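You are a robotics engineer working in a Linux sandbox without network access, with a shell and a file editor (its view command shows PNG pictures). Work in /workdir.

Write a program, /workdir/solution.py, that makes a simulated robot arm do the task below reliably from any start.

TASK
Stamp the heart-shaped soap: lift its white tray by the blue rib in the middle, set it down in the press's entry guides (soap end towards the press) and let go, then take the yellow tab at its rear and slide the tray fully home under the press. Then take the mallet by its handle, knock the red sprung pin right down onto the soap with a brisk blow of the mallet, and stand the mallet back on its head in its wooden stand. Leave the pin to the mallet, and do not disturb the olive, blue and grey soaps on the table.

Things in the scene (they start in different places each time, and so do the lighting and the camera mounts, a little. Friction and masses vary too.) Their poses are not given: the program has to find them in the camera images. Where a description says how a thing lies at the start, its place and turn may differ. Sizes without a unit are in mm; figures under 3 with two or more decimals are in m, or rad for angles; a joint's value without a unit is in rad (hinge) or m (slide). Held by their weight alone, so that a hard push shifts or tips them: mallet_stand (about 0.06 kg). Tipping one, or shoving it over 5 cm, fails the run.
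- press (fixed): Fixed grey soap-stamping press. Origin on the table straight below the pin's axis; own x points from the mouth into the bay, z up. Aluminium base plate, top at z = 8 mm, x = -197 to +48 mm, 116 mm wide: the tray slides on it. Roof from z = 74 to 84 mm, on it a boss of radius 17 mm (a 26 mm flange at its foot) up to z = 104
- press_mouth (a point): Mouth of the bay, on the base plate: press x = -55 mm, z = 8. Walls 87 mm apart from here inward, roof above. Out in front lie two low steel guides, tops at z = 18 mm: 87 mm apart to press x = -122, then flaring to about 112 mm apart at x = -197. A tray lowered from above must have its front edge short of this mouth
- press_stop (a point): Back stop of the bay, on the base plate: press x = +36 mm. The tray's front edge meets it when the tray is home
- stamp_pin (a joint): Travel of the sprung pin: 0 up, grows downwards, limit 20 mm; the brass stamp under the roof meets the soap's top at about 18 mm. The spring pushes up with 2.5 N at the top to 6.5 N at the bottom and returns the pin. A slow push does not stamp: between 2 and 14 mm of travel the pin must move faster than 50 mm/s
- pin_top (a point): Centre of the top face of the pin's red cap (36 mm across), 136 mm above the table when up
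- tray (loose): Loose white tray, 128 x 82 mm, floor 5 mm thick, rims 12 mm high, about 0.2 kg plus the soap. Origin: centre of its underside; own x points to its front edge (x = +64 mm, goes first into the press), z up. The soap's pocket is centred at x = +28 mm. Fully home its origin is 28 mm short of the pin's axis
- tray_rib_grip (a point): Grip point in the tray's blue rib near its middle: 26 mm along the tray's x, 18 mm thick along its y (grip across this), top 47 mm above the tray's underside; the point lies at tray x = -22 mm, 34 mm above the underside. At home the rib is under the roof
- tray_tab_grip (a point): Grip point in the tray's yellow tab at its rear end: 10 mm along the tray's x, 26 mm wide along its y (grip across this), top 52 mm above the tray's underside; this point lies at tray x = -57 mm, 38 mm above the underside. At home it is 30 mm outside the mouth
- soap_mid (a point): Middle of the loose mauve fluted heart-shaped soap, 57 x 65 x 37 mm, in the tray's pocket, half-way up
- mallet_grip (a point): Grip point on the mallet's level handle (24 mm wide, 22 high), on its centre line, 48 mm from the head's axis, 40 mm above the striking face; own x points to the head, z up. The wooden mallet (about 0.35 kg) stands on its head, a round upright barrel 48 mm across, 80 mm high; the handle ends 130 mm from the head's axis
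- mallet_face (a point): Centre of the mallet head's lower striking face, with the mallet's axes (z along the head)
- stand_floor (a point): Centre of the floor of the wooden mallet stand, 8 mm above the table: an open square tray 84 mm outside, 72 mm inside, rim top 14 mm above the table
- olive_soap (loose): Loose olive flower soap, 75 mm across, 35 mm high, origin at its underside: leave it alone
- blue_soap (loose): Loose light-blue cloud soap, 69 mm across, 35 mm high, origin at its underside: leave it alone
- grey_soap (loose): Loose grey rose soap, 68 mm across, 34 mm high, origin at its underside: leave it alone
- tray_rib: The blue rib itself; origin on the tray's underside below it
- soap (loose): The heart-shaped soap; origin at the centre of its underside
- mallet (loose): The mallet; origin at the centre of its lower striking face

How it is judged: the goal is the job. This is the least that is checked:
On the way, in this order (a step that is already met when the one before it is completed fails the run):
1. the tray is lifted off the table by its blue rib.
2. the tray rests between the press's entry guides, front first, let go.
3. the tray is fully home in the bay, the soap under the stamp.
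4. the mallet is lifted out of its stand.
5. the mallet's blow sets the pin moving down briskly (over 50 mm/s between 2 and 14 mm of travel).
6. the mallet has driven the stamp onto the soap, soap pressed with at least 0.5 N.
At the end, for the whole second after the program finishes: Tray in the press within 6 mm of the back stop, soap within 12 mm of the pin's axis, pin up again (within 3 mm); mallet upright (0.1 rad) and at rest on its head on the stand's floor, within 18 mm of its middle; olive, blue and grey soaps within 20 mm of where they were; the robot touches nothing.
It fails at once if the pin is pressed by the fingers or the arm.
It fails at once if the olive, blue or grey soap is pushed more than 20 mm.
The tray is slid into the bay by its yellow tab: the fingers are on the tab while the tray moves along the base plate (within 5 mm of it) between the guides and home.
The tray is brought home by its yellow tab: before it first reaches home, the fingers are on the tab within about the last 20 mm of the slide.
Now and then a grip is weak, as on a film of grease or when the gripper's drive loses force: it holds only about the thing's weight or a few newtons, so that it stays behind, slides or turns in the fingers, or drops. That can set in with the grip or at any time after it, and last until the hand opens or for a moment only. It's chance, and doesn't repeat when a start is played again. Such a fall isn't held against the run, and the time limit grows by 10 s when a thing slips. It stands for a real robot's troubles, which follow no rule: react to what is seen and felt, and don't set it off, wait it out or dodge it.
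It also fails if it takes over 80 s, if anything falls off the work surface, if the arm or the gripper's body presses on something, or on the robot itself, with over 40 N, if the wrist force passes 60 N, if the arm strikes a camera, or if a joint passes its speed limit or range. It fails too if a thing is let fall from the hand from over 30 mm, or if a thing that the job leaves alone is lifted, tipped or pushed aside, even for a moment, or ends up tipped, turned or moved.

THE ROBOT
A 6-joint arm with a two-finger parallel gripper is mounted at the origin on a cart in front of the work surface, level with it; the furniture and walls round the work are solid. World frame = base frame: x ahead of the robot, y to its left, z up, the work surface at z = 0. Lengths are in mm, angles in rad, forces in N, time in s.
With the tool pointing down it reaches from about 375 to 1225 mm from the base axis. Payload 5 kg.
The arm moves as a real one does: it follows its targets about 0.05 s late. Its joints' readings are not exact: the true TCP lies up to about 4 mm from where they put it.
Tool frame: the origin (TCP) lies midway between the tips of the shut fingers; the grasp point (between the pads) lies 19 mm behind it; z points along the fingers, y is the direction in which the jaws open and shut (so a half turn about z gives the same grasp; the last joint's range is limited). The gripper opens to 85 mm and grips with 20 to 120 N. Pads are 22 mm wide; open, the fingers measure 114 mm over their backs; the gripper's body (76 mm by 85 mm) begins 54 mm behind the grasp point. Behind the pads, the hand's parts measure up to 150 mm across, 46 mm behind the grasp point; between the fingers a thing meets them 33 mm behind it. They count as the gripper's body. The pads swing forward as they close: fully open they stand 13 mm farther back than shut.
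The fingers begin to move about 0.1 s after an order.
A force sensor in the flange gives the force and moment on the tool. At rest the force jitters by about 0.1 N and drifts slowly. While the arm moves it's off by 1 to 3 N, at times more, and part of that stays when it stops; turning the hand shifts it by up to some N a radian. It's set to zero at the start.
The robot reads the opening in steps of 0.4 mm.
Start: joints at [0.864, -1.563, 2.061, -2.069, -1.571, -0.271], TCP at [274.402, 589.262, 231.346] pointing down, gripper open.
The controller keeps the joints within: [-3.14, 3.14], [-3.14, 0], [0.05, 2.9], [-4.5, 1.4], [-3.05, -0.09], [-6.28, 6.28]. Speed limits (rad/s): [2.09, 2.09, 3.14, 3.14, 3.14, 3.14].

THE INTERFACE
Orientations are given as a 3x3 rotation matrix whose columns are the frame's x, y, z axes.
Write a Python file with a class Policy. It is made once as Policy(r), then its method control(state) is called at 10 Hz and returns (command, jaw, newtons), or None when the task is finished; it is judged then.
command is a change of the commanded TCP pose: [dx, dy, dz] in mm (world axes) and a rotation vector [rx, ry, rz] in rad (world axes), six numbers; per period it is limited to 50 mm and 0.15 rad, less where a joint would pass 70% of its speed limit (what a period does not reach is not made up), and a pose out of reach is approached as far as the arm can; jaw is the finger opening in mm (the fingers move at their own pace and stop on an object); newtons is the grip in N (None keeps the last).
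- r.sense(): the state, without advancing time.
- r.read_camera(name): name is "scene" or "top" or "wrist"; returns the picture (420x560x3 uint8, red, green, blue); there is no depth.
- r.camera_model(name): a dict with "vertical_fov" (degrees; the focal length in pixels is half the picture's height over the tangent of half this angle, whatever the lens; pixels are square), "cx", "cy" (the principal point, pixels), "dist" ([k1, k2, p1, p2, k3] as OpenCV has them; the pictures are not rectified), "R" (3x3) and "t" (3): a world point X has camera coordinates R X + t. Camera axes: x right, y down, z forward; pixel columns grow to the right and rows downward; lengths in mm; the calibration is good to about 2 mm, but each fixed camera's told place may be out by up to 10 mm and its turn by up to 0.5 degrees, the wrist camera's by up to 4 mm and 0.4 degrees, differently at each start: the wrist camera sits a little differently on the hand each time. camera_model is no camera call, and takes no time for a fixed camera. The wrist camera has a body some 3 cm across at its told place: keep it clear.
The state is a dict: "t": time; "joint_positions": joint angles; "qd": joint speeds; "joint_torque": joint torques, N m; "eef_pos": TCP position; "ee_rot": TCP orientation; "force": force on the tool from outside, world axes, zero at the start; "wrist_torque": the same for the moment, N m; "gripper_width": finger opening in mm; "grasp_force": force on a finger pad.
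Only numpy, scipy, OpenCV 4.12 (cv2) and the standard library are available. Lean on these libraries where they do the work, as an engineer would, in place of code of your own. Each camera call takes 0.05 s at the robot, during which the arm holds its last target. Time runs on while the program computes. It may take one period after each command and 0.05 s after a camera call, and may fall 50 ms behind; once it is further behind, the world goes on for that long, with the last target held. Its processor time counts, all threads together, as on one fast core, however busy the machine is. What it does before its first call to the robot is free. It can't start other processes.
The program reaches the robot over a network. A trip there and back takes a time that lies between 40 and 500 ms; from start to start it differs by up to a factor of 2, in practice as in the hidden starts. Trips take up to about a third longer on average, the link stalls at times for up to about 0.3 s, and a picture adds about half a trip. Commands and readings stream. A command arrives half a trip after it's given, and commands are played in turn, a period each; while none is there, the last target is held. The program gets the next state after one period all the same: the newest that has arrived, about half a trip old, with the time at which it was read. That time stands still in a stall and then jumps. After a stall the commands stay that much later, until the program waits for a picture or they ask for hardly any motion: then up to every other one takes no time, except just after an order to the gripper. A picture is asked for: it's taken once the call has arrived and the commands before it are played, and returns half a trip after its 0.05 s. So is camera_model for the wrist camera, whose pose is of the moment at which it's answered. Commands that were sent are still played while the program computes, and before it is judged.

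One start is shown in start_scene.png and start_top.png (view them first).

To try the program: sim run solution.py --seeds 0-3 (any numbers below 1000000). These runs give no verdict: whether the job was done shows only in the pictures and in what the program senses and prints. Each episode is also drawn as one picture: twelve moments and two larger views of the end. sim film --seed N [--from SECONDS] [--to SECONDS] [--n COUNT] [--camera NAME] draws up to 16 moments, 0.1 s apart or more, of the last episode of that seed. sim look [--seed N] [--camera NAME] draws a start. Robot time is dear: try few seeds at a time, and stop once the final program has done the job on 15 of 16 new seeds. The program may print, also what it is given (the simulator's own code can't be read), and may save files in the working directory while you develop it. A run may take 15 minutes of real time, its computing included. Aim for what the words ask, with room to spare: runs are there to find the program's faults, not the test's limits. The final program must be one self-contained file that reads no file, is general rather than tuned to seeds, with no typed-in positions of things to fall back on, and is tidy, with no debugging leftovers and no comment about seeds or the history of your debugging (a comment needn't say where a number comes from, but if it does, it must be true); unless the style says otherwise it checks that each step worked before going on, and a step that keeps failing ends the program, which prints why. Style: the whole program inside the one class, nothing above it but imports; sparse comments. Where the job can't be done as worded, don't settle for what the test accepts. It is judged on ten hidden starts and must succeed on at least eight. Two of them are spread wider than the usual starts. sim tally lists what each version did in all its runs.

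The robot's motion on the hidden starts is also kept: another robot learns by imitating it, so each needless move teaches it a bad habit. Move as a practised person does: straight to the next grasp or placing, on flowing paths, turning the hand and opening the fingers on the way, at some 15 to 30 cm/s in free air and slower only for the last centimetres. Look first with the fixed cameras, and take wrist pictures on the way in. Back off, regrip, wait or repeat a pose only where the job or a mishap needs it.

View /workdir/start_scene.png

View /workdir/start_top.png

```bash
cd /workdir; ls -la; sim --help; sim run --help; sim look --help; sim film --help; nproc; python3 -c "import cv2,scipy,numpy;print(cv2.__version__,scipy.__version__,numpy.__version__)"
```

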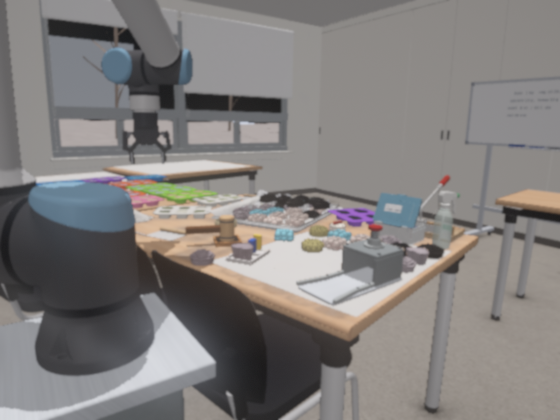

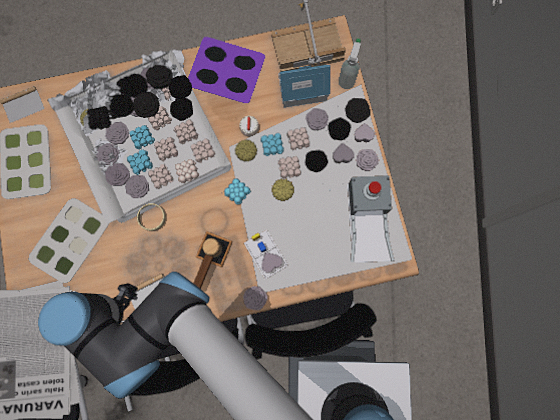

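```text
total 656
drwxr-xr-x  3 agent agent   4096 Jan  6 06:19 .
drwxr-xr-x 23 root  root    4096 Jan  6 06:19 ..
drwxr-xr-x  2 agent agent   4096 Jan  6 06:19 pics
-rw-r--r--  1 agent agent 225070 Jan  1  1970 start_scene.png
-rw-r--r--  1 agent agent 431613 Jan  1  1970 start_top.png
usage: sim [-h] {run,look,film,tally} ...

positional arguments:
  {run,look,film,tally}

options:
  -h, --help            show this help message and exit
usage: sim run [-h] [--seeds SEEDS] [--film] program

positional arguments:
  program

options:
  -h, --help     show this help message and exit
  --seeds SEEDS
  --film
usage: sim look [-h] [--seed SEED] [--camera CAMERA]

options:
  -h, --help       show this help message and exit
  --seed SEED
  --camera CAMERA
usage: sim film [-h] [--seed SEED] [--from START] [--to STOP] [--n N]
                [--camera CAMERA]

options:
  -h, --help       show this help message and exit
  --seed SEED
  --from START
  --to STOP
  --n N
  --camera CAMERA
4
4.12.0 1.16.1 2.3.5
```

```bash
cd /workdir; for s in 0 1 2 3 4 5; do sim look --seed $s --camera top; done; sim look --seed 0 --camera wrist; sim look --seed 0; ls pics; sim tally
```

```text
picture: /workdir/pics/look_1.png
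picture: /workdir/pics/look_2.png
picture: /workdir/pics/look_3.png
picture: /workdir/pics/look_4.png
picture: /workdir/pics/look_5.png
picture: /workdir/pics/look_6.png
picture: /workdir/pics/look_7.png
picture: /workdir/pics/look_8.png
look_1.png
look_2.png
look_3.png
look_4.png
look_5.png
look_6.png
look_7.png
look_8.png
no runs yet
```

```bash
cd /workdir; python3 -c "
import cv2,numpy as np
im=[cv2.imread(f'pics/look_{i}.png') for i in range(1,9)]
print([i.shape for i in im])
cv2.imwrite('m.png',np.vstack([np.hstack(im[:3]),np.hstack(im[3:6])]))
"
```

View /workdir/m.png

View /workdir/pics/look_7.png

```text
[(420, 560, 3), (420, 560, 3), (420, 560, 3), (420, 560, 3), (420, 560, 3), (420, 560, 3), (420, 560, 3), (420, 560, 3)]
```

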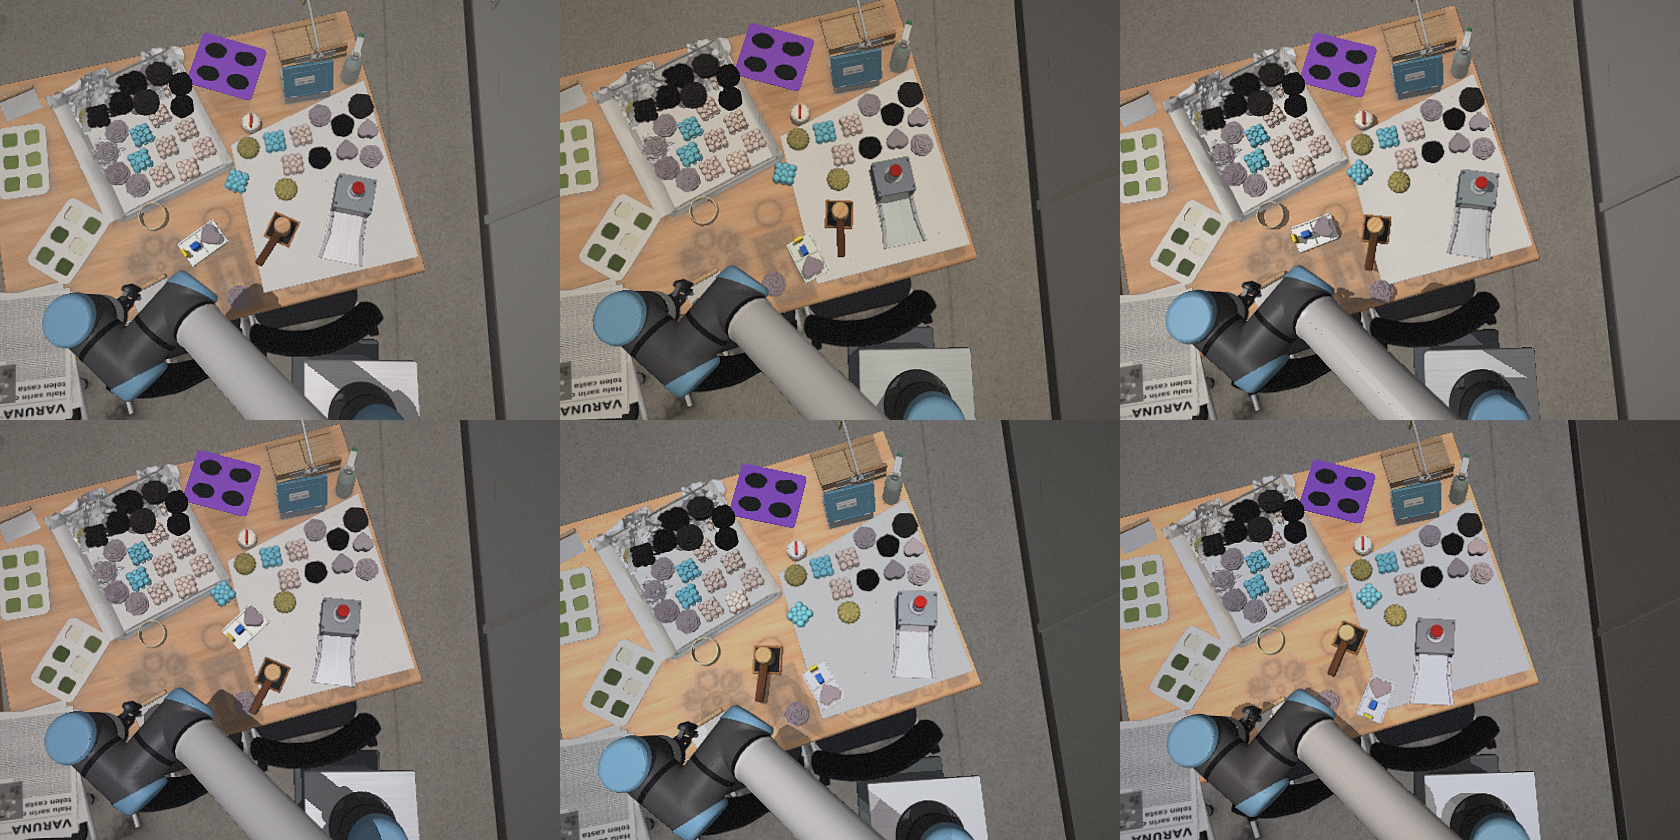

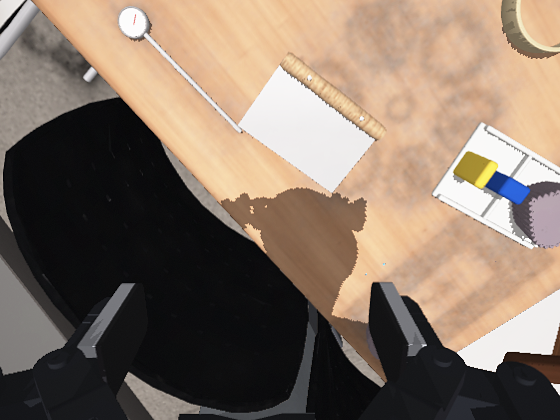

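```bash
cd /workdir; mkdir -p d; cat > probe.py <<'E'
import numpy as np, pickle, time
class Policy:
    def __init__(s,r):
        s.r=r; s.n=0
        np.set_printoptions(precision=4,suppress=True)
        st=r.sense(); print(st)
        o={}
        for c in ('top','scene','wrist'):
            m=r.camera_model(c); print(c,m, -np.array(m['R']).T@np.array(m['t']), r.sense()['t'])
            o[c]=(m,r.read_camera(c)); print(r.sense()['t'])
        R=np.array(st['ee_rot']);m=o['wrist'][0]
        print(R.T@np.array(m['R']).T, R.T@(-np.array(m['R']).T@np.array(m['t'])-st['eef_pos']))
        pickle.dump(o,open('d/p0.pkl','wb'))
    def control(s,st):
        s.n+=1
        print(s.n,st['t'],st['eef_pos'],st['force'],st['gripper_width'])
        if s.n>22: return None
        return ([0,0,20 if 3<s.n<9 else 0,0,0,0],85 if s.n<4 else 0,40)
E
sim run probe.py --seeds 0; for s in $(seq 6 17); do sim look --seed $s --camera top; done >/dev/null; ls pics;  python3 -c "
import cv2,numpy as np
im=[cv2.imread(f'pics/look_{i}.png')[100:350,100:460] for i in range(9,21)]
cv2.imwrite('m.png',np.vstack([np.hstack(im[k:k+4]) for k in (0,4,8)]))
"
```

View /workdir/m.png

```text
seed 0: ran (4.11 s)
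  peaks (forces smoothed over 0.04 s; joint_speed as a share of its limit): {'wrist_N': 3.66, 'joint_speed': 0.12}
  printed:
    {'t': 0.0, 'joint_positions': array([ 0.864 , -1.5633,  2.0612, -2.0688, -1.5708, -0.271 ]), 'qd': array([ 0.0007, -0.0003, -0.0009, -0.0016, -0.0009, -0.0001]), 'joint_torque': array([  0.0208, -42.304 , -41.4856,  -4.1478,  -0.0209,   0.0102]), 'eef_pos': array([274.4015, 589.2552, 231.3416]), 'ee_rot': array([[ 0.4221,  0.9065,  0.0001],
           [ 0.9065, -0.4221,  0.0001],
           [ 0.0001,  0.    , -1.    ]]), 'force': array([0., 0., 0.]), 'wrist_torque': array([-0.    , -0.0005,  0.0003]), 'grasp_force': 0.0, 'gripper_width': 85.355}
    top {'vertical_fov': 48.12734660146067, 'cx': 280.90448361460966, 'cy': 213.8868160558082, 'dist': array([0.0301, 0.    , 0.    , 0.    , 0.    ]), 'R': array([[-0.0003, -1.    ,  0.0021],
           [-0.9811, -0.0001, -0.1933],
           [ 0.1933, -0.0021, -0.9811]]), 't': array([ 226.9964,  566.7847, 1311.191 ])} [ 302.7015  229.832  1395.544 ] 0.0
    0.125
    scene {'vertical_fov': 56.14971753663432, 'cx': 277.58362511620663, 'cy': 212.4529057983842, 'dist': array([-0.0451,  0.    ,  0.    ,  0.    ,  0.    ]), 'R': array([[ 0.8081, -0.588 , -0.0343],
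           [-0.1558, -0.1573, -0.9752],
           [ 0.5681,  0.7934, -0.2188]]), 't': array([-311.9328,  219.6491,  687.7023])} [-104.3616 -694.4875  353.9465] 0.125
    0.2667
    wrist {'vertical_fov': 56.60913400760213, 'cx': 276.36476623251417, 'cy': 198.853574906745, 'dist': array([-0.0081,  0.    ,  0.    ,  0.    ,  0.    ]), 'R': array([[ 0.9065, -0.4222, -0.0006],
           [-0.3994, -0.8582,  0.3225],
           [-0.1367, -0.2921, -0.9466]]), 't': array([ -8.8215, 573.8363, 590.269 ])} [317.8648 661.1598 373.6483] 0.3667
    0.525
    [[-0.     -0.9465 -0.3226]
     [ 1.      0.0002 -0.0006]
     [ 0.0006 -0.3226  0.9465]] [  83.544     9.0527 -142.2989]
    1 0.525 [274.3994 589.2638 231.3596] [-0.0455 -0.1494 -0.1211] 85.355
    2 0.625 [274.4053 589.2613 231.3488] [-0.1028 -0.1249 -0.0553] 85.355
    3 0.7167 [274.402  589.2658 231.351 ] [-0.002  -0.0733  0.0122] 84.95800000000001
    4 0.825 [274.4025 589.2575 231.3397] [-0.0472 -0.1121 -0.0527] 84.95800000000001
    5 0.925 [274.3793 589.2322 231.4067] [ 0.4504  0.5851 -0.9067] 84.95800000000001
    6 1.025 [274.0626 588.8182 244.9427] [ 2.1333  1.2774 -0.931 ] 83.767
    7 1.125 [274.4225 589.268  266.0057] [-0.0858  1.0347 -0.2182] 70.66600000000001
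    8 1.225 [274.4465 589.3156 286.2255] [ 0.1623 -0.1321 -0.7057] 55.977
    9 1.325 [274.4442 589.3155 306.2532] [-1.2589  0.1521 -0.5868] 40.891
    10 1.425 [274.4363 589.3055 326.1739] [-0.2319 -0.6053 -1.2739] 25.011
    11 1.525 [274.7303 589.6896 332.6952] [-0.6137  0.2451  0.1968] 9.131
    12 1.625 [274.4229 589.3017 331.5636] [-0.0517  0.5508 -0.3476] 0.0
    13 1.725 [274.4045 589.2605 331.3734] [ 0.0039  0.7186 -0.8274] 0.0
    14 1.8333 [274.4021 589.2647 331.3538] [ 0.1701  0.5229 -0.9345] 0.0
    15 1.925 [274.4004 589.2618 331.3429] [ 0.4237  0.6681 -0.8979] 0.0
    16 2.025 [274.3984 589.2608 331.3407] [ 0.1146  0.7616 -0.8282] 0.0
    17 2.1333 [274.397  589.2657 331.3534] [ 0.2626  0.6543 -0.8673] 0.0
    18 2.225 [274.3978 589.26   331.3442] [ 0.1102  0.8241 -0.8034] 0.0
    19 2.325 [274.4021 589.2592 331.3493] [ 0.1849  0.5571 -1.0045] 0.0
    20 2.425 [274.4089 589.2644 331.3537] [ 0.1124  0.7751 -0.8821] 0.0
    21 2.525 [274.3982 589.2628 331.348 ] [ 0.1446  0.6319 -0.8975] 0.0
    22 2.625 [274.4008 589.2667 331.3453] [ 0.2915  0.5082 -0.9425] 0.0
    23 2.7333 [274.3982 589.2605 331.3414] [ 0.1534  0.7418 -0.9755] 0.0
seed 0 drawn, picture: /workdir/pics/film_1_0.png
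1 run
film_1_0.png
look_1.png
look_10.png
look_11.png
look_12.png
look_13.png
look_14.png
look_15.png
look_16.png
look_17.png
look_18.png
look_19.png
look_2.png
look_20.png
look_3.png
look_4.png
look_5.png
look_6.png
look_7.png
look_8.png
look_9.png
```

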